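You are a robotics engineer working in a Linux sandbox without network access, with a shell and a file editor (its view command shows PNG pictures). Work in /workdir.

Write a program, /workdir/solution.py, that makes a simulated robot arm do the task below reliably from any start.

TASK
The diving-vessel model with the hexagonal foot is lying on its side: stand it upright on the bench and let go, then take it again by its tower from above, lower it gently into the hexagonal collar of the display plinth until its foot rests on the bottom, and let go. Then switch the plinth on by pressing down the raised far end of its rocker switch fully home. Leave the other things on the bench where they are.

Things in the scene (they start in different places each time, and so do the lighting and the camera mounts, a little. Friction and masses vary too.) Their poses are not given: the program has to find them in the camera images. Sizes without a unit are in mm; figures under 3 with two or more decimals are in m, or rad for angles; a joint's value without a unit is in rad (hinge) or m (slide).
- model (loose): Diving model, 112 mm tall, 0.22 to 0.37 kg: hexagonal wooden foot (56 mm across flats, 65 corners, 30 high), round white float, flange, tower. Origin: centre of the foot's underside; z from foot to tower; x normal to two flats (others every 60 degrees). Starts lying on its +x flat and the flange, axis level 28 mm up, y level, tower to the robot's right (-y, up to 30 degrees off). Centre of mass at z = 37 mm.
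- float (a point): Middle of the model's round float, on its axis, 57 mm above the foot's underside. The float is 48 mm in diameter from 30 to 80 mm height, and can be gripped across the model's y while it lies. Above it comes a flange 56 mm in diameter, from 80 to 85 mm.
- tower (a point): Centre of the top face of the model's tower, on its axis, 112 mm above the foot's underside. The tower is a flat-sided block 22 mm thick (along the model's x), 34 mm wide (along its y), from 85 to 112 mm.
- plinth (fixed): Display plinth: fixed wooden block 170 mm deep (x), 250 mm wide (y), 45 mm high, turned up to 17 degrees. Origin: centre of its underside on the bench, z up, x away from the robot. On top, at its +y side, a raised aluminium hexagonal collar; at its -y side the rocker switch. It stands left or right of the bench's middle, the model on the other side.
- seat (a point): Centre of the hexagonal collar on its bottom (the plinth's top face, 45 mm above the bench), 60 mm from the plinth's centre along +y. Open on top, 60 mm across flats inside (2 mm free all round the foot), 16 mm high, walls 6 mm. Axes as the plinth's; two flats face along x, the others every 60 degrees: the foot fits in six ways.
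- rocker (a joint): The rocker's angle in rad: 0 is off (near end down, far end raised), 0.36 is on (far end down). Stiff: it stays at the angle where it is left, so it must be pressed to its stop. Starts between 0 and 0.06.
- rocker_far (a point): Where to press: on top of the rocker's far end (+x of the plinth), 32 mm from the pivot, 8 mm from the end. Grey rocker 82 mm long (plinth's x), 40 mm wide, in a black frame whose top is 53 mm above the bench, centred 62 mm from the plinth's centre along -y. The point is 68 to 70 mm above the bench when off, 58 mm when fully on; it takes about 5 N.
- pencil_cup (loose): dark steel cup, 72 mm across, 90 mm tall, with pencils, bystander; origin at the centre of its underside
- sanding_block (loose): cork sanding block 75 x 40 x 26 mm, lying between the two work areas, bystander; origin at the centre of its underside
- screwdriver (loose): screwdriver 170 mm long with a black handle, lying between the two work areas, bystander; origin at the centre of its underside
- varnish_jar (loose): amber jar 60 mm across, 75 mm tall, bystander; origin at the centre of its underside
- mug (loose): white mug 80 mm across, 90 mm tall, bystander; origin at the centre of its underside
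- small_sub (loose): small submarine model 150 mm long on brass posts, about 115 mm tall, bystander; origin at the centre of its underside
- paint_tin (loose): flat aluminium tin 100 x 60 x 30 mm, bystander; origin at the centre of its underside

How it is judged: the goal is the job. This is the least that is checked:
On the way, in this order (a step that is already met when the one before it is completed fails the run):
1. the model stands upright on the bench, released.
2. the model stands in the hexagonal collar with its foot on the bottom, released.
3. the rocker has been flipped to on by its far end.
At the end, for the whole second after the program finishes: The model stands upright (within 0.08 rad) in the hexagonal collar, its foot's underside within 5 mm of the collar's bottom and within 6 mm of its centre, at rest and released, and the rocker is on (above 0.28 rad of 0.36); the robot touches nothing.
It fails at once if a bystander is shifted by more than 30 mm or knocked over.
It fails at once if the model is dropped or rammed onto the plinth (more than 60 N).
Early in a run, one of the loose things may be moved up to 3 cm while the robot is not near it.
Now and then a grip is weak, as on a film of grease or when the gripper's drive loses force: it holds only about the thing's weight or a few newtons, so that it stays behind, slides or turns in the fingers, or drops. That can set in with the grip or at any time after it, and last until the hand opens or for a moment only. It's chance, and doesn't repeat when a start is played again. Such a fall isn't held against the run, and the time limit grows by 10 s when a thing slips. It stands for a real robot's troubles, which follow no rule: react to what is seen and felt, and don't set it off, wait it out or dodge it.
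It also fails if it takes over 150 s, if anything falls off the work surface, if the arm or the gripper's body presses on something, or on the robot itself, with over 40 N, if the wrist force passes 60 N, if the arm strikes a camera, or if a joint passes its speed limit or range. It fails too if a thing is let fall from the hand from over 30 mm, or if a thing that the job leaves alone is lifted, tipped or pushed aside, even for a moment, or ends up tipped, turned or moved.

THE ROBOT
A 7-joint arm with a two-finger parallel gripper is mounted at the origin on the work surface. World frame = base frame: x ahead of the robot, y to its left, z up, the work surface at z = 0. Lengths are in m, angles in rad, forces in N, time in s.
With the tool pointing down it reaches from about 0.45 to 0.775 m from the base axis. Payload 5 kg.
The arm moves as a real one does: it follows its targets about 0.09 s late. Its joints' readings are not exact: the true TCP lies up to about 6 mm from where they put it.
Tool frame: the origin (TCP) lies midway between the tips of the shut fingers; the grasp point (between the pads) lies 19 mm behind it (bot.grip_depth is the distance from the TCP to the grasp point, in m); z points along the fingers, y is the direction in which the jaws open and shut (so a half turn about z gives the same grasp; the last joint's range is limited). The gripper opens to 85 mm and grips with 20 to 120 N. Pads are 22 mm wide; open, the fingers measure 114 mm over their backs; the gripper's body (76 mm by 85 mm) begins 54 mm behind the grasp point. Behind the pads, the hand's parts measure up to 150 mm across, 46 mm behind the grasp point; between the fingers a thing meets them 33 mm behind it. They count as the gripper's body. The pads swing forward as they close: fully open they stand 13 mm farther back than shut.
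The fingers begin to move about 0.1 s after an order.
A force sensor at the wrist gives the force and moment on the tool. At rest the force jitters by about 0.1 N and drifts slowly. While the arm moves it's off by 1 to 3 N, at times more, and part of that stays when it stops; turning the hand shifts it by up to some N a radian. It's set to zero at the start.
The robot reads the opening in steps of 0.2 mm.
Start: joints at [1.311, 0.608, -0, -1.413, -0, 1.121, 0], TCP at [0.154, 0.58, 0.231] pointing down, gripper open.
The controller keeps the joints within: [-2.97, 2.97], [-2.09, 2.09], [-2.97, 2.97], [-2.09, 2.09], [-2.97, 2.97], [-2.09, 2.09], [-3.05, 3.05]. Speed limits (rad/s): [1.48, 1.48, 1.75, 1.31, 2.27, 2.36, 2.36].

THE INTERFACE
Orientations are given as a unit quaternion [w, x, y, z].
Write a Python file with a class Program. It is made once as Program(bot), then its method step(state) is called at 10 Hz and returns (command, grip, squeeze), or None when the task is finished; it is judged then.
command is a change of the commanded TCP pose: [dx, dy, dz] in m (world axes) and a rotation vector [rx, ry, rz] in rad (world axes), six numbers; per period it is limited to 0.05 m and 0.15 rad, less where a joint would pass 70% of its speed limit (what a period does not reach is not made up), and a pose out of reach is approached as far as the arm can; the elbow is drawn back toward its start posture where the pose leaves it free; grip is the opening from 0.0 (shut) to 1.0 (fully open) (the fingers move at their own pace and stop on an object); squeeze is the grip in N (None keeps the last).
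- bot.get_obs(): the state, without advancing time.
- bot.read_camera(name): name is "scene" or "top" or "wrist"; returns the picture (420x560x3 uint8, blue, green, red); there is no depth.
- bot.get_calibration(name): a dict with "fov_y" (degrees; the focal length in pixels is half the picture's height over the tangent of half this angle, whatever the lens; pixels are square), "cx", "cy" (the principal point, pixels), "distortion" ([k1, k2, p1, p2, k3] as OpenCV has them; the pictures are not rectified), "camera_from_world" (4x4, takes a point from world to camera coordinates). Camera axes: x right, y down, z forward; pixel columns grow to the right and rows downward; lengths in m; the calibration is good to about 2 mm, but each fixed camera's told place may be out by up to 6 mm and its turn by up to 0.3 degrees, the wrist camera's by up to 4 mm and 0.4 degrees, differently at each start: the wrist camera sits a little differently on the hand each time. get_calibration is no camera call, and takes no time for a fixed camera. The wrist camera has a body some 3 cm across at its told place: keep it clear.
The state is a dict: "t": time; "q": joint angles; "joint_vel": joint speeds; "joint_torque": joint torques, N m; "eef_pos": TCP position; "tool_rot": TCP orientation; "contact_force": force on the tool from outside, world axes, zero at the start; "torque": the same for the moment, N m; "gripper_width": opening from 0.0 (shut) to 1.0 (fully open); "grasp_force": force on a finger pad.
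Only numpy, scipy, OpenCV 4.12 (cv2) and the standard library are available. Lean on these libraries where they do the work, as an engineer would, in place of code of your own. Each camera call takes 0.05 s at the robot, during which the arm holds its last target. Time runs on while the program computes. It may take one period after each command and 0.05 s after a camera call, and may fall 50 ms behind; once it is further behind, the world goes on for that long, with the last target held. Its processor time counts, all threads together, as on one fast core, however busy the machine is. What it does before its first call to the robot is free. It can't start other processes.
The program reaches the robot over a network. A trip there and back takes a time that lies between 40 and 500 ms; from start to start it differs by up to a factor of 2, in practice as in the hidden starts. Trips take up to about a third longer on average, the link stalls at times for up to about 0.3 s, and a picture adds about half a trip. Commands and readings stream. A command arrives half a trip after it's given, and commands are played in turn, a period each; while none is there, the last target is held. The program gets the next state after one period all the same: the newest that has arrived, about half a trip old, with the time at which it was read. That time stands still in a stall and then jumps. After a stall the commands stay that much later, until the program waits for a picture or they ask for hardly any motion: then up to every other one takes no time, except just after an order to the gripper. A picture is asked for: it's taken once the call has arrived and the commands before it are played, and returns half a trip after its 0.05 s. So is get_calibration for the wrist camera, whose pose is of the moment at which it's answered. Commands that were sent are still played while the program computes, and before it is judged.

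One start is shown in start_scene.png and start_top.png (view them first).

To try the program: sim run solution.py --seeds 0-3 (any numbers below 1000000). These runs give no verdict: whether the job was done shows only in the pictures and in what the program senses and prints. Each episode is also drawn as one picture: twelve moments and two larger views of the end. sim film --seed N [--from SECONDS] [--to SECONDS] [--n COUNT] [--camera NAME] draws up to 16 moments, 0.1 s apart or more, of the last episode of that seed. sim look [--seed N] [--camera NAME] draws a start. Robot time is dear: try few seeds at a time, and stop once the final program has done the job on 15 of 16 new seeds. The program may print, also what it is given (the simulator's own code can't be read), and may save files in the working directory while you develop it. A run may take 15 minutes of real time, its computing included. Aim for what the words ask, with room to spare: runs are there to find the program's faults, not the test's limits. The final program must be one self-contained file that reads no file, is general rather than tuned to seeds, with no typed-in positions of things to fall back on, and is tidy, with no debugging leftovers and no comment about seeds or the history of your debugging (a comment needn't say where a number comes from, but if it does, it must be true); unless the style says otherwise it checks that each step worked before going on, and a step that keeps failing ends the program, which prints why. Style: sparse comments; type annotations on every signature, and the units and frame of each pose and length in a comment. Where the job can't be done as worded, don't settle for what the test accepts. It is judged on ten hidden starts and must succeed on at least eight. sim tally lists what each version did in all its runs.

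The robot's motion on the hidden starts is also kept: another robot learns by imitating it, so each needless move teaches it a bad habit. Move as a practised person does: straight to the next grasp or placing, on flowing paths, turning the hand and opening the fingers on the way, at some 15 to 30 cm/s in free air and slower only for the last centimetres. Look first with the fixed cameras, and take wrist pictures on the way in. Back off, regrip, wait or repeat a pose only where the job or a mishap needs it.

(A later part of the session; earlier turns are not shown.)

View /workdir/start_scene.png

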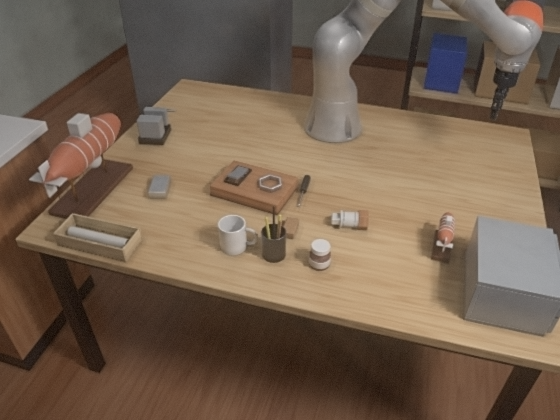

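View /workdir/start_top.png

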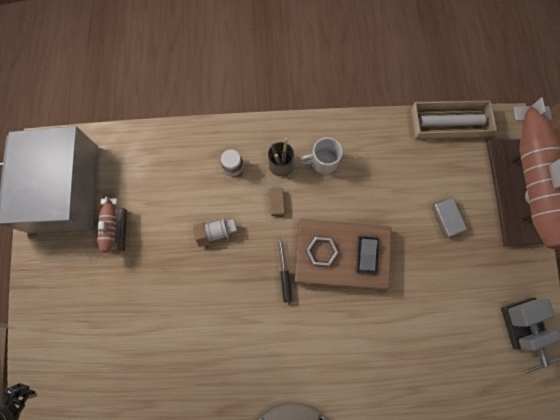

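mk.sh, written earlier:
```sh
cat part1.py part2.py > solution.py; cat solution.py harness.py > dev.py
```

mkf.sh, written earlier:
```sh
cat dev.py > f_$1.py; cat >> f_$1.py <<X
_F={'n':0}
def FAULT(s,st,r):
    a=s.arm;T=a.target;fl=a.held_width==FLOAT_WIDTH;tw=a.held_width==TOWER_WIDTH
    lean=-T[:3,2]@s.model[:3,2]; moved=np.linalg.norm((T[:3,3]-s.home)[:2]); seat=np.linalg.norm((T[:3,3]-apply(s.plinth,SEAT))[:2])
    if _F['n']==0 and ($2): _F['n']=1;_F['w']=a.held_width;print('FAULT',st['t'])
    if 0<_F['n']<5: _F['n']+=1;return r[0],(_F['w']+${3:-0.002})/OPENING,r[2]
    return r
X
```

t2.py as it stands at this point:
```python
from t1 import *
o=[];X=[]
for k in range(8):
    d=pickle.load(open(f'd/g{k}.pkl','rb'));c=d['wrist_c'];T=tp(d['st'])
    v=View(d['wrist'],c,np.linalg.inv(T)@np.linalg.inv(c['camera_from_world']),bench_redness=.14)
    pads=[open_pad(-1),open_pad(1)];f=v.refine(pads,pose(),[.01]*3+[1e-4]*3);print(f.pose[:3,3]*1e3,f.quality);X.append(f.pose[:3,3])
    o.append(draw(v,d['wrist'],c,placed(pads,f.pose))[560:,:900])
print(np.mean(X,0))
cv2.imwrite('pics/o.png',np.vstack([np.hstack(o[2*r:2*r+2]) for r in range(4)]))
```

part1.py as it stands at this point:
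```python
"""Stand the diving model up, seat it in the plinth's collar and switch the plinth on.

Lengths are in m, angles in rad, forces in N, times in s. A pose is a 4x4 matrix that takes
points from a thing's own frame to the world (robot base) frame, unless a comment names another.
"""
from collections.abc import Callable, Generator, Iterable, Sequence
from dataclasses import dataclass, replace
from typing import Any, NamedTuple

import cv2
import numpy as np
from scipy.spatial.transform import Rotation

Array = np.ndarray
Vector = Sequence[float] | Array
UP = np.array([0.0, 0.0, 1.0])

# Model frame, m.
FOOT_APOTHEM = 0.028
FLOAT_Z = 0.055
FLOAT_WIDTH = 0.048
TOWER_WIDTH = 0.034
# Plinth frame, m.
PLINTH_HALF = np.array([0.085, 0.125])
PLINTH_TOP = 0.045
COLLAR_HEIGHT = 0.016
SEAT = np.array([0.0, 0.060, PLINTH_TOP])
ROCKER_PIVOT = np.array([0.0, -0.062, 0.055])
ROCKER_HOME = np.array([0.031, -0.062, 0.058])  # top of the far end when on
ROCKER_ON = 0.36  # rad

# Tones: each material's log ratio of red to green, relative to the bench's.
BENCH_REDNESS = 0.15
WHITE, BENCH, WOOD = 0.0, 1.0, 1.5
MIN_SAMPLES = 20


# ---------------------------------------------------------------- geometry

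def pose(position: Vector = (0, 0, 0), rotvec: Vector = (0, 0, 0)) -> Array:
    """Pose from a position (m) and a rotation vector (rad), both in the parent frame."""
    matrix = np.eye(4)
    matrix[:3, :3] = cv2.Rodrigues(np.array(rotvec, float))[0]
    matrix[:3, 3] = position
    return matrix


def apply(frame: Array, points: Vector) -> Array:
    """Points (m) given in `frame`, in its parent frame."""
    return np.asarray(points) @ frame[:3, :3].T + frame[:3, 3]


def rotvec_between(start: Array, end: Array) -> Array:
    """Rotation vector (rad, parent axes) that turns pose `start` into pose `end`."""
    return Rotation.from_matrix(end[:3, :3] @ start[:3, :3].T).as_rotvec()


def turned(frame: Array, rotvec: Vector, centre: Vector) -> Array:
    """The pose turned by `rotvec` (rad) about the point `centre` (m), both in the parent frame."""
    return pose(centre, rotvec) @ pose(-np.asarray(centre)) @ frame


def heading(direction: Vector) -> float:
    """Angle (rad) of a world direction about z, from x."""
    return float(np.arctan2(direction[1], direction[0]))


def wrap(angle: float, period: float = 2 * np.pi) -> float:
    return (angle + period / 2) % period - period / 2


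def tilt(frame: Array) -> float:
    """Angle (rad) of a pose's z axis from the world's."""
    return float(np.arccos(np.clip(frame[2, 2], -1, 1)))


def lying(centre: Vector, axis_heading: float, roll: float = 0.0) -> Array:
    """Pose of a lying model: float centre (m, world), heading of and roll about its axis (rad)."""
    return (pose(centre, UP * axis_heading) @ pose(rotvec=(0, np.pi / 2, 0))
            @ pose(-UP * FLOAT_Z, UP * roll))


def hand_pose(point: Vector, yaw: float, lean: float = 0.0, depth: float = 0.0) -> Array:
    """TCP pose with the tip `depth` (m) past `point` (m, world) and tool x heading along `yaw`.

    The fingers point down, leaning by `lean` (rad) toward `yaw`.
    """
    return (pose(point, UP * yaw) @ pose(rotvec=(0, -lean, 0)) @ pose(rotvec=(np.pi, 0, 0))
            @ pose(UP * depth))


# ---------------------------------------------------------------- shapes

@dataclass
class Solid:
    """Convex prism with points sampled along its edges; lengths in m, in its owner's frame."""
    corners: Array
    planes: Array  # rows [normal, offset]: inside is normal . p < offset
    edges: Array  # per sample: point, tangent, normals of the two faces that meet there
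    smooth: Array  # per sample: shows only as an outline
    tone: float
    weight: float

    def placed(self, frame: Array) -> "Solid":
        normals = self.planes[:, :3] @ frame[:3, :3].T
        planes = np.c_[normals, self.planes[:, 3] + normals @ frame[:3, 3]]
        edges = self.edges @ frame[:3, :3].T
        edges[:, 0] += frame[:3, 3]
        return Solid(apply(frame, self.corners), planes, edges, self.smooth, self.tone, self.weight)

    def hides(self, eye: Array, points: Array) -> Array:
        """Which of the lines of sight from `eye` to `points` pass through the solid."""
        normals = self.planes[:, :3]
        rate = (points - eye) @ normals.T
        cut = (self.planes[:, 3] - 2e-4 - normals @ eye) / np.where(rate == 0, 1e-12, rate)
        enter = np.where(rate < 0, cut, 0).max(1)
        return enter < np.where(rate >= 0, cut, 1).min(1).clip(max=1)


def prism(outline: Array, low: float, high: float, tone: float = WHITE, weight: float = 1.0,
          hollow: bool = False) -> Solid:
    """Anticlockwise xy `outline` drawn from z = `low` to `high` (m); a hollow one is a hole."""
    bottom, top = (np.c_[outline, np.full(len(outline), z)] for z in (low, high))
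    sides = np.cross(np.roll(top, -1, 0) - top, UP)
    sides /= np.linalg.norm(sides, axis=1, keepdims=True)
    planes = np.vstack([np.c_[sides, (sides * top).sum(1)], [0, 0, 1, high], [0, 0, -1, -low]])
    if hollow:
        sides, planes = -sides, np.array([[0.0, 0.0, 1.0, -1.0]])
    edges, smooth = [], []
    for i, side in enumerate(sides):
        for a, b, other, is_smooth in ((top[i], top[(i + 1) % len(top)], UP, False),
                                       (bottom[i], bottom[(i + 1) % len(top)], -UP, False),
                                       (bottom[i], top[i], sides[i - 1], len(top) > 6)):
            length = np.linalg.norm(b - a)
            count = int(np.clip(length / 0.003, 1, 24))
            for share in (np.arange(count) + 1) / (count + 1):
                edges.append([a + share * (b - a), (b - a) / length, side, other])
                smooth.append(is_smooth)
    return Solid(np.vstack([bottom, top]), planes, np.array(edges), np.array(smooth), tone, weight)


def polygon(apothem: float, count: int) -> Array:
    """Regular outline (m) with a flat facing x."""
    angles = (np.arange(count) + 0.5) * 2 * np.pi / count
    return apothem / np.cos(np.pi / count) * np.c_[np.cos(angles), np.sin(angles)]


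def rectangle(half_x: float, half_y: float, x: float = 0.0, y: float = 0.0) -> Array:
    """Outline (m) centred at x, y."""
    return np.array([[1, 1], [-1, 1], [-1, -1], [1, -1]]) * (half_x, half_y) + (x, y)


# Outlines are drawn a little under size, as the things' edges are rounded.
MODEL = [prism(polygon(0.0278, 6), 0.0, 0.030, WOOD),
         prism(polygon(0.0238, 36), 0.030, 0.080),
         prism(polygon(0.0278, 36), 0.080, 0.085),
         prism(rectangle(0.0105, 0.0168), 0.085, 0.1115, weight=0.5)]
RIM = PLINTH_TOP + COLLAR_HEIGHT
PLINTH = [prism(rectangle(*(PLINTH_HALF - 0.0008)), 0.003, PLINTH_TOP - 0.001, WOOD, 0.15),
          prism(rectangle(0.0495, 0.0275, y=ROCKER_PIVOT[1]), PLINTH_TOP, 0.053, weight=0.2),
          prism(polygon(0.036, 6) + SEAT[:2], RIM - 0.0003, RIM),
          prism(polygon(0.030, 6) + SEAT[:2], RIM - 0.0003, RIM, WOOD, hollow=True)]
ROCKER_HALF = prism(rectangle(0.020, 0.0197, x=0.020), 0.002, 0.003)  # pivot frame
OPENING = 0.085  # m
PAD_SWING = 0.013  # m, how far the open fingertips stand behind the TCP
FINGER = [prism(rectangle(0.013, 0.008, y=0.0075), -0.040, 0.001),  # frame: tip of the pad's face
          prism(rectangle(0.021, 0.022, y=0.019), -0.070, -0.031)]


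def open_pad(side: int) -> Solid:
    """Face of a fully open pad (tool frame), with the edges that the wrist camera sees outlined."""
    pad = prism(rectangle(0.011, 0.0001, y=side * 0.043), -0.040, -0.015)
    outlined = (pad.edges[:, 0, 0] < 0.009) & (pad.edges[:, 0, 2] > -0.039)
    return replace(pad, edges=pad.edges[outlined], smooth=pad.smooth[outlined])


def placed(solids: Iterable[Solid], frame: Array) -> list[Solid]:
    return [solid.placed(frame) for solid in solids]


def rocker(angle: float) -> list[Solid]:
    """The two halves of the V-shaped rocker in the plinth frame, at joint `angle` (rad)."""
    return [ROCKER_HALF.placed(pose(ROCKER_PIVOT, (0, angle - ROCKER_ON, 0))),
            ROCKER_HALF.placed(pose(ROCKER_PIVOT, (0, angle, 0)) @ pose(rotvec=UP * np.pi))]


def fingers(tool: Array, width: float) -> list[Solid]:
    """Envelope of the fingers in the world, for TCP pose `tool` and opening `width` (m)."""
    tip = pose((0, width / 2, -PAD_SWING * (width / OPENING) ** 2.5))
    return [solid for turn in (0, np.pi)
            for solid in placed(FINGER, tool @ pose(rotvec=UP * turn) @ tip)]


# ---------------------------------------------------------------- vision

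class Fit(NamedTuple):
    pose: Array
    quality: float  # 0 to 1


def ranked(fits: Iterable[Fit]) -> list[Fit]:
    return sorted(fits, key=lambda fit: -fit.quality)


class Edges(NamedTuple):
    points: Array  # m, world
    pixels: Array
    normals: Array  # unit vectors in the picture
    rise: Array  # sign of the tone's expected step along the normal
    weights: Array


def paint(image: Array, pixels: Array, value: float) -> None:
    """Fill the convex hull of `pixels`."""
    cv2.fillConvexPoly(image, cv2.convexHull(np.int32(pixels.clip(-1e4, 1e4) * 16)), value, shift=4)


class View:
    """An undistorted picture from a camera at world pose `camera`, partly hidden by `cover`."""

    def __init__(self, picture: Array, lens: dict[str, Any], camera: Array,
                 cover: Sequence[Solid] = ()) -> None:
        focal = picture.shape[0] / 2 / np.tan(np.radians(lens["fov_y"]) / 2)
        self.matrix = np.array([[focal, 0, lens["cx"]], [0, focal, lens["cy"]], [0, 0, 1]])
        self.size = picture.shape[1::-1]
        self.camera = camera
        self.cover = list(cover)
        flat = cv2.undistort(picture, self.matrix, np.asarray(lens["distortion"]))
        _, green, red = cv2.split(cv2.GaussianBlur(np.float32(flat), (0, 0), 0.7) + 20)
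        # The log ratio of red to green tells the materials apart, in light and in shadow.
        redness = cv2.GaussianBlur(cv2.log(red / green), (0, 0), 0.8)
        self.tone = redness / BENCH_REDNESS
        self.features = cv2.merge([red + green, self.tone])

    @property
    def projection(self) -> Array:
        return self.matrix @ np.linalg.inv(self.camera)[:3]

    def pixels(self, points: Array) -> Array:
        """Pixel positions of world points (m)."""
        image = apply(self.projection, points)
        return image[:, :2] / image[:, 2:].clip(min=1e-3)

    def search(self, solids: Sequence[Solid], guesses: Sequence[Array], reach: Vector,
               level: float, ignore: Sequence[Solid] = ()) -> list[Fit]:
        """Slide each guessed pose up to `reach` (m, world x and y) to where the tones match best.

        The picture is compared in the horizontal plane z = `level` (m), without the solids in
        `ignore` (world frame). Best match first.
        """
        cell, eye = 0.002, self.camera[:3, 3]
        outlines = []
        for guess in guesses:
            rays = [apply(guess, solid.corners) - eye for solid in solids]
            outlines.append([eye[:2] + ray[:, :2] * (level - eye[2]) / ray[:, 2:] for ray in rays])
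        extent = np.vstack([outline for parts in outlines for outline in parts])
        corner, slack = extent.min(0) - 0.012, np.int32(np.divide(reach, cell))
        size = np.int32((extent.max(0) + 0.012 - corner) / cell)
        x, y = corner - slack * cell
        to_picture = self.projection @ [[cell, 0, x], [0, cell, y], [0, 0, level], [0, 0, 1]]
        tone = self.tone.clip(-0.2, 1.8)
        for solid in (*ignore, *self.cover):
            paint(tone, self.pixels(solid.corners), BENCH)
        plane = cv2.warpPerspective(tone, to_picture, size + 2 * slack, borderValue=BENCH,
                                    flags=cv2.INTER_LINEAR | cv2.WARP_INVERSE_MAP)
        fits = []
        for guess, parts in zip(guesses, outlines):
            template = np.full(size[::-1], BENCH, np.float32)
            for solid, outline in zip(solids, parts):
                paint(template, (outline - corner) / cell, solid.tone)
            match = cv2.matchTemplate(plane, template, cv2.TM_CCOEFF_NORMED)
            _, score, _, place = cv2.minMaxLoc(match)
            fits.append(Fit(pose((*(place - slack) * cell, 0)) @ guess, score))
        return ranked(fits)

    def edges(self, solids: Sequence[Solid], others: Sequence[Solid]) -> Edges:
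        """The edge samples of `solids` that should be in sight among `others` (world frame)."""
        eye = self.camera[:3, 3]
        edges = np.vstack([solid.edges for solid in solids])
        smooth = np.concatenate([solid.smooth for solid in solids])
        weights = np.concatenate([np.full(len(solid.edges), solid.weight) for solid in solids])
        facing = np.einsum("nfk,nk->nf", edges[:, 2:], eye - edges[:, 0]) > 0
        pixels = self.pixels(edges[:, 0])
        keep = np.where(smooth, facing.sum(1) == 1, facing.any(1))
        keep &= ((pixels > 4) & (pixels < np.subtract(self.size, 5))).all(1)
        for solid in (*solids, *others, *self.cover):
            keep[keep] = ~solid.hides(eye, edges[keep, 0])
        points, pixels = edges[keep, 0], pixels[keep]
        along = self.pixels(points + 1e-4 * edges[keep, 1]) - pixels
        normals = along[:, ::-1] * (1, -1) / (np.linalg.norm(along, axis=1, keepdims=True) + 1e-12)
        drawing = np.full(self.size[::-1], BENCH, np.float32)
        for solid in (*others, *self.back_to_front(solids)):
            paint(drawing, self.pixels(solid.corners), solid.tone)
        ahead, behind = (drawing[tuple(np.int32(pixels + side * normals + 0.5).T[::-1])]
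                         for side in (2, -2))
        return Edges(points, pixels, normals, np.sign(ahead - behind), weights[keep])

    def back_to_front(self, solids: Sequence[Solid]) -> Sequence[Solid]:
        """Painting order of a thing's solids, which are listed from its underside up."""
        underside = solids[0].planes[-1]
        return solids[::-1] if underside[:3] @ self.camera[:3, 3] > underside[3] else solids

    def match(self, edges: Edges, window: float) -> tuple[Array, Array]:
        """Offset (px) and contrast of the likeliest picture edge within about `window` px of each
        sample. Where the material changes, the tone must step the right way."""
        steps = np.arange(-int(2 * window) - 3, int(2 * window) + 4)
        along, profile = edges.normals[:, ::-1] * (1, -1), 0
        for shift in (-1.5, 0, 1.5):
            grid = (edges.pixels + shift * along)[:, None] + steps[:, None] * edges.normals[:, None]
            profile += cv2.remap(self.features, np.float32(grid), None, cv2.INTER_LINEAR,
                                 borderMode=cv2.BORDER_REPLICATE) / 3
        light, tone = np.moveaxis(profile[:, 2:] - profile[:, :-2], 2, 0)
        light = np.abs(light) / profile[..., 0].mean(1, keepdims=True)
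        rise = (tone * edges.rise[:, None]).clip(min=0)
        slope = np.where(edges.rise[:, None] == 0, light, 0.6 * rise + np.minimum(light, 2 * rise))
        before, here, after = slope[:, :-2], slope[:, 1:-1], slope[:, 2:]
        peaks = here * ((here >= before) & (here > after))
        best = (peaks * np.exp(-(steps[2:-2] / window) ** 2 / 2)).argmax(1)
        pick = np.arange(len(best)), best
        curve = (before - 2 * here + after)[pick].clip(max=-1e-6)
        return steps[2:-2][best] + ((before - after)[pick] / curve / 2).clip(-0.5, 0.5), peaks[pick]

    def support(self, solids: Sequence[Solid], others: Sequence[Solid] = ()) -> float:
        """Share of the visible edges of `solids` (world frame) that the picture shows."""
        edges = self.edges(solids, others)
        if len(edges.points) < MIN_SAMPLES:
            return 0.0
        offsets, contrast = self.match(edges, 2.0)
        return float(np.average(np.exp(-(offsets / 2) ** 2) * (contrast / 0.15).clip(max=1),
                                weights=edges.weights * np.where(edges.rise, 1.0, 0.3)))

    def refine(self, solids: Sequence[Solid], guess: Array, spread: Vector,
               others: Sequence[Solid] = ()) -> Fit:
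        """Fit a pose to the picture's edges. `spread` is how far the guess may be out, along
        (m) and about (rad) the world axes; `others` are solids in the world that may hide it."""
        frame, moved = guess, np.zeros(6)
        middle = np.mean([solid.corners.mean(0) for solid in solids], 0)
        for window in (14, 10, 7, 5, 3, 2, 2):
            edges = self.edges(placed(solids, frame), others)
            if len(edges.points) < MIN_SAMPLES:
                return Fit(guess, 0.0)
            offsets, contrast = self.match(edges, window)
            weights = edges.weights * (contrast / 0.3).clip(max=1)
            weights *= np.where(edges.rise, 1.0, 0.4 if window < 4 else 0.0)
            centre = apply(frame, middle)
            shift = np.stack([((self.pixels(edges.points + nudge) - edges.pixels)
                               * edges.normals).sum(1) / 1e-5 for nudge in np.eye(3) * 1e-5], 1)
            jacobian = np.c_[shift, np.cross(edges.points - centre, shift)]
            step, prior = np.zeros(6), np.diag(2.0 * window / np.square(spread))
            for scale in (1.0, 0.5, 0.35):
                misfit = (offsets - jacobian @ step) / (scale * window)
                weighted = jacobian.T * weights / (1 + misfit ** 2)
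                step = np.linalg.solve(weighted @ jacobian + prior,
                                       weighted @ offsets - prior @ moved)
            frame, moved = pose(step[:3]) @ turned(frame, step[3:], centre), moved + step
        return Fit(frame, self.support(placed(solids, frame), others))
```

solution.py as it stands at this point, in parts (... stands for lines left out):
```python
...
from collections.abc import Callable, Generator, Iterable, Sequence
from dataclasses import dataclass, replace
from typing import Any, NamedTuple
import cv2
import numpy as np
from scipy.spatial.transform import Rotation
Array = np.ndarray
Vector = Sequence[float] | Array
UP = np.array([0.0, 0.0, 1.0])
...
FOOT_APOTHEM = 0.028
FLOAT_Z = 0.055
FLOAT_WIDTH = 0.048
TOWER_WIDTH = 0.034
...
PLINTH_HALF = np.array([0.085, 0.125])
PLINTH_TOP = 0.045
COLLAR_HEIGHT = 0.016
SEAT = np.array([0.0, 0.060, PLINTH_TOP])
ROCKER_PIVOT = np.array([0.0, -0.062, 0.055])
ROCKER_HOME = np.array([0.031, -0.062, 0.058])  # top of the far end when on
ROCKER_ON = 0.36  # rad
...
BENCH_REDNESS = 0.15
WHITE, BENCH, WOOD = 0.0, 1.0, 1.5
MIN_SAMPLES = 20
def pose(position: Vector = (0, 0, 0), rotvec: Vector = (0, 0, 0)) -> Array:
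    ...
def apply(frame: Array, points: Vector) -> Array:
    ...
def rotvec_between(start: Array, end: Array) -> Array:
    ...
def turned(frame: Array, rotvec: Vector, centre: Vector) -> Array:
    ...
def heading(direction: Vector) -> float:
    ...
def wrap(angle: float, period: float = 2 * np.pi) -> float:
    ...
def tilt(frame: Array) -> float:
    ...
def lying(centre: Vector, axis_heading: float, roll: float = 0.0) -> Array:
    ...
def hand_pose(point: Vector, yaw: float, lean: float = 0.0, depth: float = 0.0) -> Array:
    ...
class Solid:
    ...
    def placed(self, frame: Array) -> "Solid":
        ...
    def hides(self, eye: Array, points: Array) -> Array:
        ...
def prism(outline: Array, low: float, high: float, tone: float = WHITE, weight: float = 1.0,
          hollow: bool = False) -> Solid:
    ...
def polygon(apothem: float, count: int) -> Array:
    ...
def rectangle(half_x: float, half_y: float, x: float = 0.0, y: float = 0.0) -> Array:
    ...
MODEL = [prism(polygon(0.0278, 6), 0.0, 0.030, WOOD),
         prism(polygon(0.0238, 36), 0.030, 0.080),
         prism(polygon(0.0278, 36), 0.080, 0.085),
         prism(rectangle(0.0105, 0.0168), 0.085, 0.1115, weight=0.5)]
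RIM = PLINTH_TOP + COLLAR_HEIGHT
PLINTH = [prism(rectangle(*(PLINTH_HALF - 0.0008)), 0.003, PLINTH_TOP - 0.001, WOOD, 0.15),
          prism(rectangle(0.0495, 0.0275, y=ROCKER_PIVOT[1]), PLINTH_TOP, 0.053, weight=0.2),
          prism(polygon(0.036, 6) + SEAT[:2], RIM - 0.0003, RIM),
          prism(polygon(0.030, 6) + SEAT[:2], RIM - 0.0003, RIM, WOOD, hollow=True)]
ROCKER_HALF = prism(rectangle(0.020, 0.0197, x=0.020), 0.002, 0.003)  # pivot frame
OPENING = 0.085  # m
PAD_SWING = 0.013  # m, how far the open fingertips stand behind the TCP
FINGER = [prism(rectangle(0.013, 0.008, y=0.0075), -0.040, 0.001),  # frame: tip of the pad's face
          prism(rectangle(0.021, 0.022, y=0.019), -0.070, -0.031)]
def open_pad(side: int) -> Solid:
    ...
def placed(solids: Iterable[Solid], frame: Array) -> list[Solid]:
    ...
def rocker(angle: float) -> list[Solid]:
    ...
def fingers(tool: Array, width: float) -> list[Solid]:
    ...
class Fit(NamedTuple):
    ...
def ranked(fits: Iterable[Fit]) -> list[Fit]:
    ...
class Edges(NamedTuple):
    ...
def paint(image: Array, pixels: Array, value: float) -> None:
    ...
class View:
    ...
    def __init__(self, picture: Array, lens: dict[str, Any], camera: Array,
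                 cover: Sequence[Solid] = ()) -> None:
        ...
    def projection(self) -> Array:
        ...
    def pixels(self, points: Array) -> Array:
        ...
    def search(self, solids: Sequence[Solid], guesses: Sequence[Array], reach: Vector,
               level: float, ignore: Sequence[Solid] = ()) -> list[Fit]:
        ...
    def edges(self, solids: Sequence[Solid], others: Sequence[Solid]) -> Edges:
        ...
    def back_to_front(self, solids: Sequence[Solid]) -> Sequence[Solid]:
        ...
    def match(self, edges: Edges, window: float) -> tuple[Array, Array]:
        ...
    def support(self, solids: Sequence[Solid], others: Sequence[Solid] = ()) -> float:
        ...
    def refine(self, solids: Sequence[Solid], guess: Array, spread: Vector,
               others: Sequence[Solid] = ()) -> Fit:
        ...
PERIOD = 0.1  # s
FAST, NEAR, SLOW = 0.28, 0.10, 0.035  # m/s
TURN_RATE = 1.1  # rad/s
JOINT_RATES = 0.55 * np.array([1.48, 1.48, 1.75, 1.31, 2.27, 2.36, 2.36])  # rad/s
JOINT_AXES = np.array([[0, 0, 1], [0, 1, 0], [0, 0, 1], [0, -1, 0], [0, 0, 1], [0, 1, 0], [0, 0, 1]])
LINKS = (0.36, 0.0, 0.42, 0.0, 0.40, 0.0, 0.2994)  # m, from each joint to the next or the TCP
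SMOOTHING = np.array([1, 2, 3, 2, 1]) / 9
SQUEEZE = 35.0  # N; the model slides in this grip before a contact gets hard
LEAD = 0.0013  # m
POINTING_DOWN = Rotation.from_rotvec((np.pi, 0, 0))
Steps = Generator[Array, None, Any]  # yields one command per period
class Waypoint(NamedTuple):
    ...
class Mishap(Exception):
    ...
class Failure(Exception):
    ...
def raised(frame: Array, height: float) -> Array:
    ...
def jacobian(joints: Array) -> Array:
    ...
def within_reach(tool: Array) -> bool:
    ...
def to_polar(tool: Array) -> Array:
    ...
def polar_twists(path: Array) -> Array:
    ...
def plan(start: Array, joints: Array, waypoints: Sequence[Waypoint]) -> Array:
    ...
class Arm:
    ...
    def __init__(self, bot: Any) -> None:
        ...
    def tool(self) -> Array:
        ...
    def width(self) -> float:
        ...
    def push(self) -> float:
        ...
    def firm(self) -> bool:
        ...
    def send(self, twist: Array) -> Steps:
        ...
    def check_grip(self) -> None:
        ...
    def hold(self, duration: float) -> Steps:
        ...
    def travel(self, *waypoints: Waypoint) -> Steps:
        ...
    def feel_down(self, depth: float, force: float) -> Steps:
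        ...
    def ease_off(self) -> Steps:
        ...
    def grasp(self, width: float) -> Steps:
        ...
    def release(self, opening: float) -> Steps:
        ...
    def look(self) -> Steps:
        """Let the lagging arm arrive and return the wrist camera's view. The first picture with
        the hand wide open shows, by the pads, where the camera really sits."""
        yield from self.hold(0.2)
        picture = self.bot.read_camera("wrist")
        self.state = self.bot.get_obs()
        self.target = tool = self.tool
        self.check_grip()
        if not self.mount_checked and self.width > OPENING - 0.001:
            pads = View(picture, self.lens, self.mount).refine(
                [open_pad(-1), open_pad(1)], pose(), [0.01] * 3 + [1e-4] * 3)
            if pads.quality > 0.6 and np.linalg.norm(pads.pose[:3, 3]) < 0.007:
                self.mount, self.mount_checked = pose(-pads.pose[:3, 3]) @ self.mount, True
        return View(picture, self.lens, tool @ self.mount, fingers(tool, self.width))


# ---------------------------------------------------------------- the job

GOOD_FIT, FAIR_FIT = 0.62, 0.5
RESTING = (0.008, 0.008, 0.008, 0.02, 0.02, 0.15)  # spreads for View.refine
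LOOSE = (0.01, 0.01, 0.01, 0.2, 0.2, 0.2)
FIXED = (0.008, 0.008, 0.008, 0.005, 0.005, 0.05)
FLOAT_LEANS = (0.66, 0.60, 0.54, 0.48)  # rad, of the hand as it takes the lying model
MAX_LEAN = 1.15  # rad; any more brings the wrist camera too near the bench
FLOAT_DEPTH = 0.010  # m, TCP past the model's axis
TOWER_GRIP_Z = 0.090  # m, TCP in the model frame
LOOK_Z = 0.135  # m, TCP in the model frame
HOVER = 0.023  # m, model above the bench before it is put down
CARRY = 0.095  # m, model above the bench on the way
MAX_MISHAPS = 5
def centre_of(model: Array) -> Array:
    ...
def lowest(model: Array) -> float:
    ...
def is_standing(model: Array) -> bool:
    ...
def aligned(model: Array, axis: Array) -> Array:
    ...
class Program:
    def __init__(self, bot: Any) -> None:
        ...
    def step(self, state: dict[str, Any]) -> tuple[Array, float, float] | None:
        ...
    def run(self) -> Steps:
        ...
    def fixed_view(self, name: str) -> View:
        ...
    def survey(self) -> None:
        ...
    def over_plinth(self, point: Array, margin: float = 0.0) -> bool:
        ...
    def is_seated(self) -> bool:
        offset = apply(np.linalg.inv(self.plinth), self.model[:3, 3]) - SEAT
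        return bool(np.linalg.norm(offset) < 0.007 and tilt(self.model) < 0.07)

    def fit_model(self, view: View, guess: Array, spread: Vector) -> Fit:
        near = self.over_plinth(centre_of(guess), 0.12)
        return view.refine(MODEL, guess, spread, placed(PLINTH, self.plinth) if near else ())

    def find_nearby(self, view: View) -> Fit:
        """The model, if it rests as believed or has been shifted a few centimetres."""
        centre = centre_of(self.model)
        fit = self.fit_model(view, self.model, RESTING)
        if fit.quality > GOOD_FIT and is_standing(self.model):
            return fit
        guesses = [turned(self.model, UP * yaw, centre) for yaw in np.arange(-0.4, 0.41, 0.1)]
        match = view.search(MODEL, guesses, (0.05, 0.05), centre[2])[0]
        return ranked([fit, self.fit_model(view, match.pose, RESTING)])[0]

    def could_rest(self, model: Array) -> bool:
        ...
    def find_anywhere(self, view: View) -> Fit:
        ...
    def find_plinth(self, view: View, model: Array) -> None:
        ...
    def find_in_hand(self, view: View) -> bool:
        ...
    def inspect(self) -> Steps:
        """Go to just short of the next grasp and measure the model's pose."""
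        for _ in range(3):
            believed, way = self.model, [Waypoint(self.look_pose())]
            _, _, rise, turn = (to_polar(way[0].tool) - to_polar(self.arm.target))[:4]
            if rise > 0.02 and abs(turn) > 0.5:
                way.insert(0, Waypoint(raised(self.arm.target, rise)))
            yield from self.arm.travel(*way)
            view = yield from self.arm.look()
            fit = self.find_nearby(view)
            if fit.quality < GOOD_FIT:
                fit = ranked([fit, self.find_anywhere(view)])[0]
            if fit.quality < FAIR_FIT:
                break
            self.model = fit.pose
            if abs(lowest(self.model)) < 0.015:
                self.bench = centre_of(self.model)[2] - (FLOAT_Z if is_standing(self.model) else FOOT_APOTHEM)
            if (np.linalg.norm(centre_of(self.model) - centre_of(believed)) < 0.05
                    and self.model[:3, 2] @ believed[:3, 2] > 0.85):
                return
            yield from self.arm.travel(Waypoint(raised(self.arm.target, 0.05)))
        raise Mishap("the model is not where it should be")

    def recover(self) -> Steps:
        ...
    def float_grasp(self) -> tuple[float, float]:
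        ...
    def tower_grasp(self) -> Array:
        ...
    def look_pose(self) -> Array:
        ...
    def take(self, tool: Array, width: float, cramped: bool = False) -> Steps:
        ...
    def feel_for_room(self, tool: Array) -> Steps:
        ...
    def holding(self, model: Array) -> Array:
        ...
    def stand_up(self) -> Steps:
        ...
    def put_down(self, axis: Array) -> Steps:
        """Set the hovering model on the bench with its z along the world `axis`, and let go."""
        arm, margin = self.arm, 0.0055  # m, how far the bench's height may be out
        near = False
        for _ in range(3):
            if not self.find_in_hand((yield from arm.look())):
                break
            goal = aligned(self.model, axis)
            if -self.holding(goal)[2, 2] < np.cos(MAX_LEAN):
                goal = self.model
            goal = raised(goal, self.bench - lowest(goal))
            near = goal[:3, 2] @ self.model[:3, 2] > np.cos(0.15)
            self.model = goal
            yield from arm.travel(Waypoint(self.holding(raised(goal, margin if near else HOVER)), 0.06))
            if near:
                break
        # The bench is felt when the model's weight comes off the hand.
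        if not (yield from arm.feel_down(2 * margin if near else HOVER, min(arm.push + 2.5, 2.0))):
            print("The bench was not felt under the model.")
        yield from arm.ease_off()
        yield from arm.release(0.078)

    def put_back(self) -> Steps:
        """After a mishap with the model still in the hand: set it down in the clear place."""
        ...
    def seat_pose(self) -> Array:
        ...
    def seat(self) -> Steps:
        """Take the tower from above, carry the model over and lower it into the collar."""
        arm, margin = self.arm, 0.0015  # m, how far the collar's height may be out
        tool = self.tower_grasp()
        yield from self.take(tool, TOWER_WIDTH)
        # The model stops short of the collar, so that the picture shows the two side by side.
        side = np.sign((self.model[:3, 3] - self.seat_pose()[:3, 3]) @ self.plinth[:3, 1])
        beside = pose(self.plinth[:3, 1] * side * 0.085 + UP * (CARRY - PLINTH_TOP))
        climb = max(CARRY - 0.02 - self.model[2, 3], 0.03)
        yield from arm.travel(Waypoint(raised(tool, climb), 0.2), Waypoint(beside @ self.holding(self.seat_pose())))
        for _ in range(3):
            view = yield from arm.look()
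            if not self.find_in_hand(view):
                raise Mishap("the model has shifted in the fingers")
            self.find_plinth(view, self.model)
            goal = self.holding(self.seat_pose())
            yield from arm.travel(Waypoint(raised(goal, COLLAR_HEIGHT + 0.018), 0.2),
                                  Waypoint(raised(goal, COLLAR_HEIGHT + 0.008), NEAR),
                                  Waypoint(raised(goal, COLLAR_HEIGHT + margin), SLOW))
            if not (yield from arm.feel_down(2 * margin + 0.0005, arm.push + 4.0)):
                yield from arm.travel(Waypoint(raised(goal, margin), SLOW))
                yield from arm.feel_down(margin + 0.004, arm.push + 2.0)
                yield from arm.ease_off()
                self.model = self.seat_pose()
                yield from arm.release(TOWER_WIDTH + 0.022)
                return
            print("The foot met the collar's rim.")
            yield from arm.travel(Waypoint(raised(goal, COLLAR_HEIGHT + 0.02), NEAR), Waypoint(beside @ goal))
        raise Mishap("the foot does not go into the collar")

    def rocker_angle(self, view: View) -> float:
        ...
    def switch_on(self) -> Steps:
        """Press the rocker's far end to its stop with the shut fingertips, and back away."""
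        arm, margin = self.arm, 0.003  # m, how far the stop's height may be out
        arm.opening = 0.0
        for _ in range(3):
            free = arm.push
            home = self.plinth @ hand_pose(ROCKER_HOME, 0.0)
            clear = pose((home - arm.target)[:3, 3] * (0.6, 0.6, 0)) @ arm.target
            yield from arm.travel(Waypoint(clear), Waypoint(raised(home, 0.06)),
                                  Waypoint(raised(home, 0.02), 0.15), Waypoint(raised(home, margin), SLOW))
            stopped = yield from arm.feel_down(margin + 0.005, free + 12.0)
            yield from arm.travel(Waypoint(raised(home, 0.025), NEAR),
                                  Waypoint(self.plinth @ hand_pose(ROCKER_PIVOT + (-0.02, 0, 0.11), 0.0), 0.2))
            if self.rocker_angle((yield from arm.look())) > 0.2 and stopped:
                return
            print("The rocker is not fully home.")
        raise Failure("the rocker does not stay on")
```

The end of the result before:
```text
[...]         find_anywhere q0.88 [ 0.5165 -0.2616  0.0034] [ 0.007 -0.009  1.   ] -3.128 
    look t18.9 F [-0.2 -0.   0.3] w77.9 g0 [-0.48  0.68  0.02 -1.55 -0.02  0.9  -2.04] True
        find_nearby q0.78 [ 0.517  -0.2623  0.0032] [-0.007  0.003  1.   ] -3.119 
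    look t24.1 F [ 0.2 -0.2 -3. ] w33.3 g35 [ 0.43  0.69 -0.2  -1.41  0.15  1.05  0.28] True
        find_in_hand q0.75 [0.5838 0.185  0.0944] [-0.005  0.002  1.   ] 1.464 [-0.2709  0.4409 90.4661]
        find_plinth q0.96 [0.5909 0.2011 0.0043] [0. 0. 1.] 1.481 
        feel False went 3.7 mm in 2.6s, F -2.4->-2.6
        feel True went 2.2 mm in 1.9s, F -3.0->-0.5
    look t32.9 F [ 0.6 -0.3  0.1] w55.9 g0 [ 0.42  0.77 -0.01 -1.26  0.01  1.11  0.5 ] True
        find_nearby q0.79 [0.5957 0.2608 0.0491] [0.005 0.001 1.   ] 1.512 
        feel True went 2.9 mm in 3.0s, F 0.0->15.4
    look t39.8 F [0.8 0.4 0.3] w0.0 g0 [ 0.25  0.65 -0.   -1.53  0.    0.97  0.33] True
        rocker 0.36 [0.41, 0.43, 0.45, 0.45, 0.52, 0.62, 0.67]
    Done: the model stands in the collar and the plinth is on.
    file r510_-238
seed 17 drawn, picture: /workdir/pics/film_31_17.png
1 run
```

```bash
cd /workdir; cat > t9.py <<'E'
from solution import *
import pickle,glob
np.set_printoptions(precision=1,suppress=True,linewidth=190)
d=pickle.load(open('d/g0.pkl','rb'));T=pose(d['st']['eef_pos'],Rotation.from_quat(np.roll(d['st']['tool_rot'],-1)).as_rotvec());M=np.linalg.inv(d['wrist_c']['camera_from_world']@T);o=[]
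pads=[open_pad(-1),open_pad(1)]
for f in sorted(glob.glob('d/r*.pkl')):
    L=pickle.load(open(f,'rb'))['pics'];p=L[0];v=View(p['raw'][0],p['raw'][1],M)
    r=v.refine(pads,pose(),[.01]*3+[1e-4]*3)
    b=ranked(v.refine(pads,pose((x,y,z)),[.01]*3+[1e-4]*3) for x in(-.002,.002) for y in(-.002,.002) for z in(-.002,.002))[0]
    print(f,r.pose[:3,3]*1e3,'%.2f'%r.quality,b.pose[:3,3]*1e3,'%.2f'%b.quality,'used',(M-np.linalg.inv(p['tool'])@p['raw'][2])[:3,3]*1e3,'lying %.1f'%(centre_of(p['find_nearby'])[2]*1e3-28))
    if r.quality<.85 or '534_-264' in f:
        im=cv2.resize(cv2.undistort(p['raw'][0],v.matrix,p['raw'][1]['distortion']),None,fx=2,fy=2)
        for u in v.edges(placed(pads,r.pose),()).pixels: cv2.circle(im,tuple(np.int32(u*2+.5)),2,(0,255,0),-1)
        o.append(im[560:,:900])
cv2.imwrite('pics/o.png',np.vstack(o))
E
python3 t9.py
```

View /workdir/pics/o.png

```text
d/r476_-190.pkl [-3.5  1.1  0.6] 0.90 [-3.5  1.1  0.6] 0.91 used [-3.   1.2  0.4] lying 1.0
d/r510_-238.pkl [ 2.9 -0.8 -2.3] 0.92 [ 2.9 -0.8 -2.1] 0.91 used [ 2.9 -0.8 -2.1] lying 2.2
d/r520_-220.pkl [ 0.9  2.3 -2.5] 0.85 [ 0.9  2.3 -2.6] 0.86 used [ 0.9  2.3 -2.5] lying 2.0
d/r520_-240.pkl [ 0.6 -0.5  2.8] 0.90 [ 0.6 -0.4  3.2] 0.93 used [ 0.5 -0.5  2.6] lying -0.4
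d/r526_-206.pkl [-2.7  0.3  0.1] 0.95 [-2.8  0.3  0.2] 0.95 used [-2.7  0.3  0.1] lying 1.8
d/r534_-264.pkl [ 1.4 -3.5  4.1] 0.74 [ 1.4 -3.5 -3.2] 0.93 used [ 1.4 -3.5  4.1] lying 7.2
d/r538_154.pkl [ 0.3 -0.1 -1.5] 0.91 [ 0.3 -0.1 -1.5] 0.91 used [ 0.3 -0.1 -1.5] lying 0.4
d/r544_194.pkl [ 1.6 -0.3 -2.5] 0.93 [ 1.6 -0.3 -2.5] 0.93 used [ 1.6 -0.3 -2.5] lying 1.5
d/r550_-212.pkl [-0.1 -1.2 -0.9] 0.95 [-0.1 -1.2 -1. ] 0.95 used [-0.1 -1.2 -0.9] lying 1.1
d/r556_-264.pkl [-2.  -2.4  1. ] 0.79 [-1.9 -2.3  1. ] 0.85 used [-2.  -2.4  1. ] lying 2.3
d/r562_-246.pkl [-0.7 -1.6 -0.5] 0.90 [-0.7 -1.6 -0.5] 0.91 used [-0.7 -1.6 -0.5] lying 3.0
d/r566_186.pkl [3.2 0.6 2.2] 0.87 [3.2 0.6 2.2] 0.87 used [3.2 0.6 2.2] lying 0.9
d/r568_-222.pkl [-0.2  0.8 -2.5] 0.91 [-0.2  0.8 -2.5] 0.91 used [-0.2  0.8 -2.5] lying 2.9
d/r594_160.pkl [-1.6 -0.5 -2.7] 0.91 [-1.8 -0.6 -2.6] 0.96 used [-1.6 -0.5 -2.7] lying 2.1
d/r602_166.pkl [-1.1  1.1 -1.3] 0.92 [-1.3  1.  -1.1] 0.96 used [-1.3  1.  -1.1] lying 2.3
d/r624_162.pkl [ 0.8  1.9 -1.7] 0.95 [ 0.7  1.9 -1.7] 0.95 used [ 0.8  1.9 -1.7] lying 2.8
```

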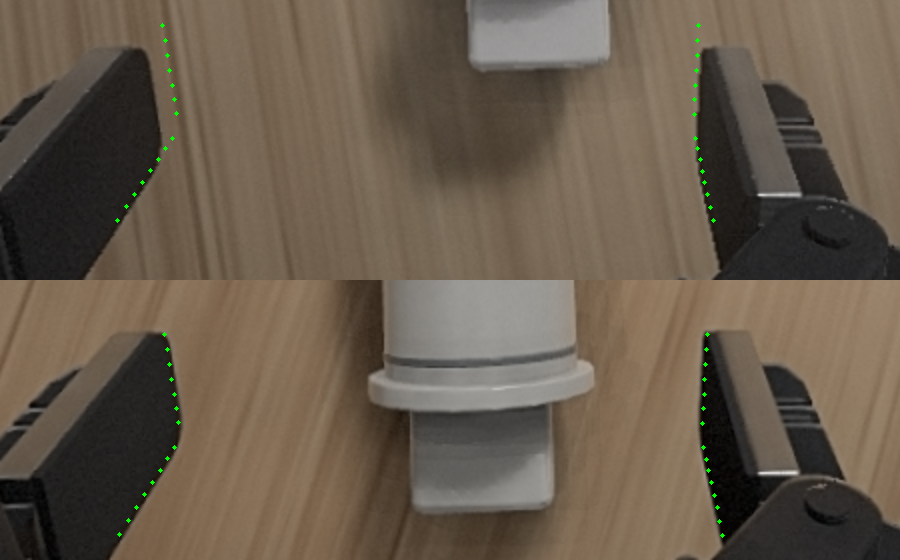

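```bash
cd /workdir; python3 - <<'E'
def rep(a,b):
    global s
    assert a in s,a
    s=s.replace(a,b)
s=open('part2.py').read()
a=s.index("        if not self.mount_checked and");b=s.index("        return View(picture, self.lens, tool @")
s=s[:a]+'''        if not self.mount_checked and self.width > OPENING - 0.001:
            self.check_mount(View(picture, self.lens, self.mount))
'''+s[b:]
rep('''return the wrist camera's view. The first picture with
        the hand wide open shows, by the pads, where the camera really sits."""''','''return the wrist camera's view."""''')
rep('''fingers(tool, self.width))
''','''fingers(tool, self.width))

    def check_mount(self, view: View) -> None:
        """Correct the camera's place on the hand by where `view` (tool frame) shows the open pads."""
        fit = ranked(view.refine(OPEN_PADS, pose(start), [0.01] * 3 + [1e-4] * 3)
                     for start in product((-0.002, 0.002), repeat=3))[0]
        if fit.quality > 0.78 and np.linalg.norm(fit.pose[:3, 3]) < 0.007:
            self.mount, self.mount_checked = pose(-fit.pose[:3, 3]) @ self.mount, True
''')
rep('''        yield from arm.release(0.078)
''','''        yield from arm.release(0.078)
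        if not near:
            raise Mishap("the model had shifted in the fingers")
''')
rep("margin + 0.005, free","margin + 0.007, free")
rep("np.linalg.norm(offset) < 0.007","np.linalg.norm(offset) < 0.006")
rep("                yield from arm.feel_down(margin + 0.004, arm.push + 2.0)\n",'''                if not (yield from arm.feel_down(margin + 0.004, arm.push + 2.0)):
                    print("The collar's bottom was not felt.")
''')
open('part2.py','w').write(s)
s=open('part1.py').read()
rep("from typing","from itertools import product\nfrom typing")
rep("def placed(solids","OPEN_PADS = [open_pad(-1), open_pad(1)]\n\n\ndef placed(solids")
open('part1.py','w').write(s)
E
sh mk.sh
cat dev.py > f_W.py; cat >> f_W.py <<'E'
_s2=Program.step;_n={}
def _weak(s,st):
    w=s.arm.held_width
    if w and _n.get(w,0)<6:
        _n[w]=_n.get(w,0)+1
        if _n[w]>2: st=dict(st,grasp_force=10.)
    return _s2(s,st)
Program.step=_weak
E
cat dev.py > f_R.py; cat >> f_R.py <<'E'
_fp=Program.find_plinth;_k=[0]
def _bad(s,v,m):
    _fp(s,v,m);_k[0]+=1
    if _k[0]==1:s.plinth=pose((.004,0,0))@s.plinth
Program.find_plinth=_bad
E
sh mkf.sh G "tw and seat<0.012" 0.03
sim run f_W.py --seeds 18; sim run f_R.py --seeds 15; sim run f_G.py --seeds 19
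```

```text
seed 18: ran (54.82 s, 0.33 s of it while the program computed)
  peaks (forces smoothed over 0.04 s; joint_speed as a share of its limit): {'wrist_N': 28.77, 'joint_speed': 0.56}
  printed:
    look t4.6 F [-0.1 -0.1  0.3] w85.1 g0 [-0.14  0.82  0.28 -1.53  0.3   0.85 -1.82] True
        find_nearby q0.84 [0.5728 0.2579 0.0294] [ 0.074 -0.997  0.008] 0.074 
    At 6.9 s: the grip has gone weak.
    look t8.6 F [ 0.   0.2 -2.5] w46.7 g37 [-0.26  1.01  0.4  -1.52  0.46  0.78 -2.02] True
        find_in_hand q0.78 [0.5715 0.2351 0.0528] [ 0.067 -0.998  0.008] 0.067 [43.5993 -0.2952 24.1248]
        feel True went 6.0 mm in 3.5s, F -1.8->2.1
    look t14.9 F [-0.   0.1 -0.2] w77.9 g0 [-0.11  0.81  0.24 -1.54  0.35  0.85 -1.83] True
        find_nearby q0.82 [0.5706 0.2342 0.029 ] [ 0.08  -0.997  0.017] 0.079 
    look t19.9 F [ 0.  -0.8 -2.5] w46.7 g37 [ 0.93  1.13 -0.48 -1.38 -0.49  1.06 -0.94] True
        find_in_hand q0.75 [0.5764 0.1547 0.0246] [-0.001 -0.004  1.   ] 0.319 [43.7906 -0.3734 23.5731]
        feel True went 2.6 mm in 1.9s, F -2.5->5.4
    look t25.4 F [ 0.5 -0.2 -0.1] w77.9 g0 [ 0.25  0.72  0.02 -1.49 -0.02  0.93 -1.62] True
        find_nearby q0.66 [0.5743 0.155  0.0027] [0.017 0.008 1.   ] 0.354 
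    At 27.1 s: the grip has gone weak.
    look t28.7 F [-0.2 -0.2 -2.5] w33.3 g36 [ 0.3   0.76  0.01 -1.48 -0.01  0.9  -1.61] True
        find_in_hand q0.77 [0.5759 0.1794 0.0269] [0.001 0.012 1.   ] 0.325 [-0.5047 -0.1541 89.2754]
        feel True went 4.3 mm in 2.4s, F -2.9->0.4
    look t33.9 F [ 0.3 -0.4 -0.1] w77.9 g0 [ 0.31  0.73 -0.   -1.47  0.    0.94 -1.6 ] True
        find_nearby q0.69 [0.575  0.1802 0.0027] [0.019 0.008 1.   ] 0.367 
    look t39.0 F [ 0.5  0.1 -2.1] w33.3 g35 [ 0.17  0.71 -0.32 -1.4   0.22  1.07  0.06] True
        find_in_hand q0.78 [ 0.6117 -0.0269  0.0946] [0.008 0.034 0.999] -1.883 [-0.3145  0.669  90.3178]
        find_plinth q0.94 [ 0.5737 -0.1695  0.0036] [-0.001  0.001  1.   ] 1.310 
        feel False went 3.6 mm in 2.1s, F -1.8->-2.6
        feel True went 2.7 mm in 2.0s, F -2.3->2.7
    look t47.2 F [ 0.6 -0.  -0.2] w55.9 g0 [-0.16  0.66 -0.03 -1.46  0.02  1.02  0.06] True
        find_nearby q0.74 [ 0.5891 -0.1119  0.0484] [0.003 0.007 1.   ] -1.835 
        feel True went 2.3 mm in 2.2s, F 5.2->18.8
    look t53.3 F [ 0.3 -0.1 -0. ] w0.0 g0 [-0.39  0.65 -0.01 -1.53  0.    0.97 -0.14] True
        rocker 0.3 [0.36, 0.39, 0.44, 0.5, 0.54, 0.57, 0.59]
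    Done: the model stands in the collar and the plinth is on.
    file r576_180
seed 18 drawn, picture: /workdir/pics/film_32_18.png
1 run
seed 15: ran (46.53 s, 0.28 s of it while the program computed)
  peaks (forces smoothed over 0.04 s; joint_speed as a share of its limit): {'wrist_N': 26.14, 'joint_speed': 0.56}
  printed:
    look t6.5 F [-0.1  0.2  0.5] w85.1 g0 [-0.78  0.92  0.15 -1.31  0.28  1.14 -2.19] True
        find_nearby q0.83 [ 0.559  -0.1934  0.0283] [-0.156 -0.988  0.009] -0.156 
    look t12.2 F [-0.1 -0.1 -2.3] w46.9 g37 [ 0.33  1.13 -0.63 -1.52 -0.48  0.79 -1.05] True
        find_in_hand q0.73 [ 0.5459 -0.271   0.0232] [-0.001 -0.017  1.   ] -0.166 [44.5718 -0.8178 23.0825]
        feel True went 2.5 mm in 2.4s, F -2.1->0.5
    look t18.2 F [-0.2  0.1  0.3] w77.9 g0 [-0.49  0.75  0.04 -1.45 -0.03  0.95 -1.85] True
        find_nearby q0.78 [ 0.5456 -0.2705  0.002 ] [0.005 0.005 1.   ] -0.171 
    look t23.7 F [-0.  -0.6 -2.1] w33.3 g36 [ 0.49  0.7  -0.21 -1.4   0.15  1.06  0.54] True
        find_in_hand q0.74 [0.5768 0.2152 0.0955] [0.006 0.016 1.   ] -1.856 [-0.2395  0.5969 89.3846]
        find_plinth q0.94 [0.5826 0.2353 0.0037] [ 0.    -0.001  1.   ] 1.288 
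        feel True went 2.5 mm in 2.4s, F -1.7->2.6
    The foot met the collar's rim.
    look t29.3 F [ 0.2 -0.3 -2.4] w33.3 g36 [ 0.37  0.68 -0.03 -1.41  0.03  1.04  0.6 ] True
        find_in_hand q0.77 [0.5799 0.2112 0.0987] [-0.    -0.001  1.   ] -1.851 [-0.2157  0.5509 89.4094]
        find_plinth q0.94 [0.5827 0.2351 0.0038] [ 0.001 -0.002  1.   ] 1.290 
        feel False went 3.7 mm in 2.7s, F -2.2->-1.5
        feel True went 2.4 mm in 2.0s, F -1.2->2.8
    look t38.3 F [ 0.1 -0.7  0.4] w55.9 g0 [ 0.46  0.81 -0.   -1.19  0.    1.14  0.73] True
        find_nearby q0.75 [0.5987 0.2925 0.048 ] [0.009 0.005 1.   ] -1.834 
        feel True went 2.4 mm in 2.6s, F 0.7->14.3
    look t44.9 F [ 0.4 -0.3  0.2] w0.0 g0 [ 0.32  0.63  0.   -1.55  0.    0.96  0.6 ] True
        rocker 0.3 [0.52, 0.52, 0.55, 0.56, 0.62, 0.73, 0.76]
    Done: the model stands in the collar and the plinth is on.
    file r534_-264
seed 15 drawn, picture: /workdir/pics/film_33_15.png
1 run
seed 19: ran (37.07 s, 0.24 s of it while the program computed)
  peaks (forces smoothed over 0.04 s; joint_speed as a share of its limit): {'wrist_N': 32.47, 'joint_speed': 0.56}
  printed:
    look t4.2 F [-0.1  0.4 -0.2] w85.1 g0 [-0.12  0.8   0.29 -1.57  0.32  0.78 -1.72] True
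        find_nearby q0.76 [0.5708 0.2387 0.0293] [ 0.032 -0.999  0.008] 0.032 
    look t9.1 F [ 0.   0.7 -4.1] w46.7 g37 [ 0.93  1.12 -0.46 -1.39 -0.51  1.06 -0.93] True
        find_in_hand q0.73 [0.5729 0.1601 0.024 ] [ 0.004 -0.03   1.   ] 0.333 [44.7262  0.0015 23.0063]
        feel True went 2.3 mm in 1.5s, F -3.3->0.6
    look t14.0 F [-0.5  0.4 -0.2] w77.9 g0 [ 0.25  0.71  0.02 -1.5  -0.02  0.92 -1.62] True
        find_nearby q0.73 [0.5719 0.1588 0.0021] [0.006 0.001 1.   ] 0.312 
    look t19.1 F [ 0.   0.3 -3.6] w33.3 g35 [ 0.22  0.6  -0.33 -1.6   0.21  0.98  0.07] True
        find_in_hand q0.80 [ 0.5561 -0.0097  0.095 ] [-0.001  0.014  1.   ] -1.828 [-0.0303  0.2948 89.8509]
        find_plinth q0.95 [ 0.5141 -0.1556  0.0026] [-0.  0.  1.] 1.294 
    FAULT 19.7333
        feel True went -0.0 mm in 0.6s, F 0.3->15.0
    The foot met the collar's rim.
    look t22.7 F [ 0.5 -0.  -3.4] w33.3 g35 [ 0.04  0.56 -0.1  -1.62  0.08  0.97  0.17] True
        find_in_hand q0.85 [ 0.5523 -0.0119  0.0946] [-0.017 -0.032  0.999] -1.858 [ 0.6206 -3.4016 92.8873]
        find_plinth q0.95 [ 0.5143 -0.156   0.003 ] [-0.001 -0.     1.   ] 1.296 
        feel False went 3.6 mm in 2.0s, F -3.0->-3.5
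        feel True went 1.9 mm in 1.4s, F -3.5->3.1
    look t30.1 F [ 0.4 -0.  -0.2] w55.9 g0 [-0.17  0.54 -0.02 -1.66  0.01  0.94  0.08] True
        find_nearby q0.79 [ 0.5304 -0.0985  0.0477] [-0.003  0.007  1.   ] -1.826 
        feel True went 1.9 mm in 1.6s, F 5.8->12.5
    look t35.5 F [ 0.4  0.2 -0.4] w0.0 g0 [-0.41  0.53 -0.01 -1.73  0.01  0.88 -0.14] True
        rocker 0.3 [0.47, 0.48, 0.5, 0.53, 0.55, 0.56, 0.58]
    Done: the model stands in the collar and the plinth is on.
    file r578_194
seed 19 drawn, picture: /workdir/pics/film_34_19.png
1 run
```

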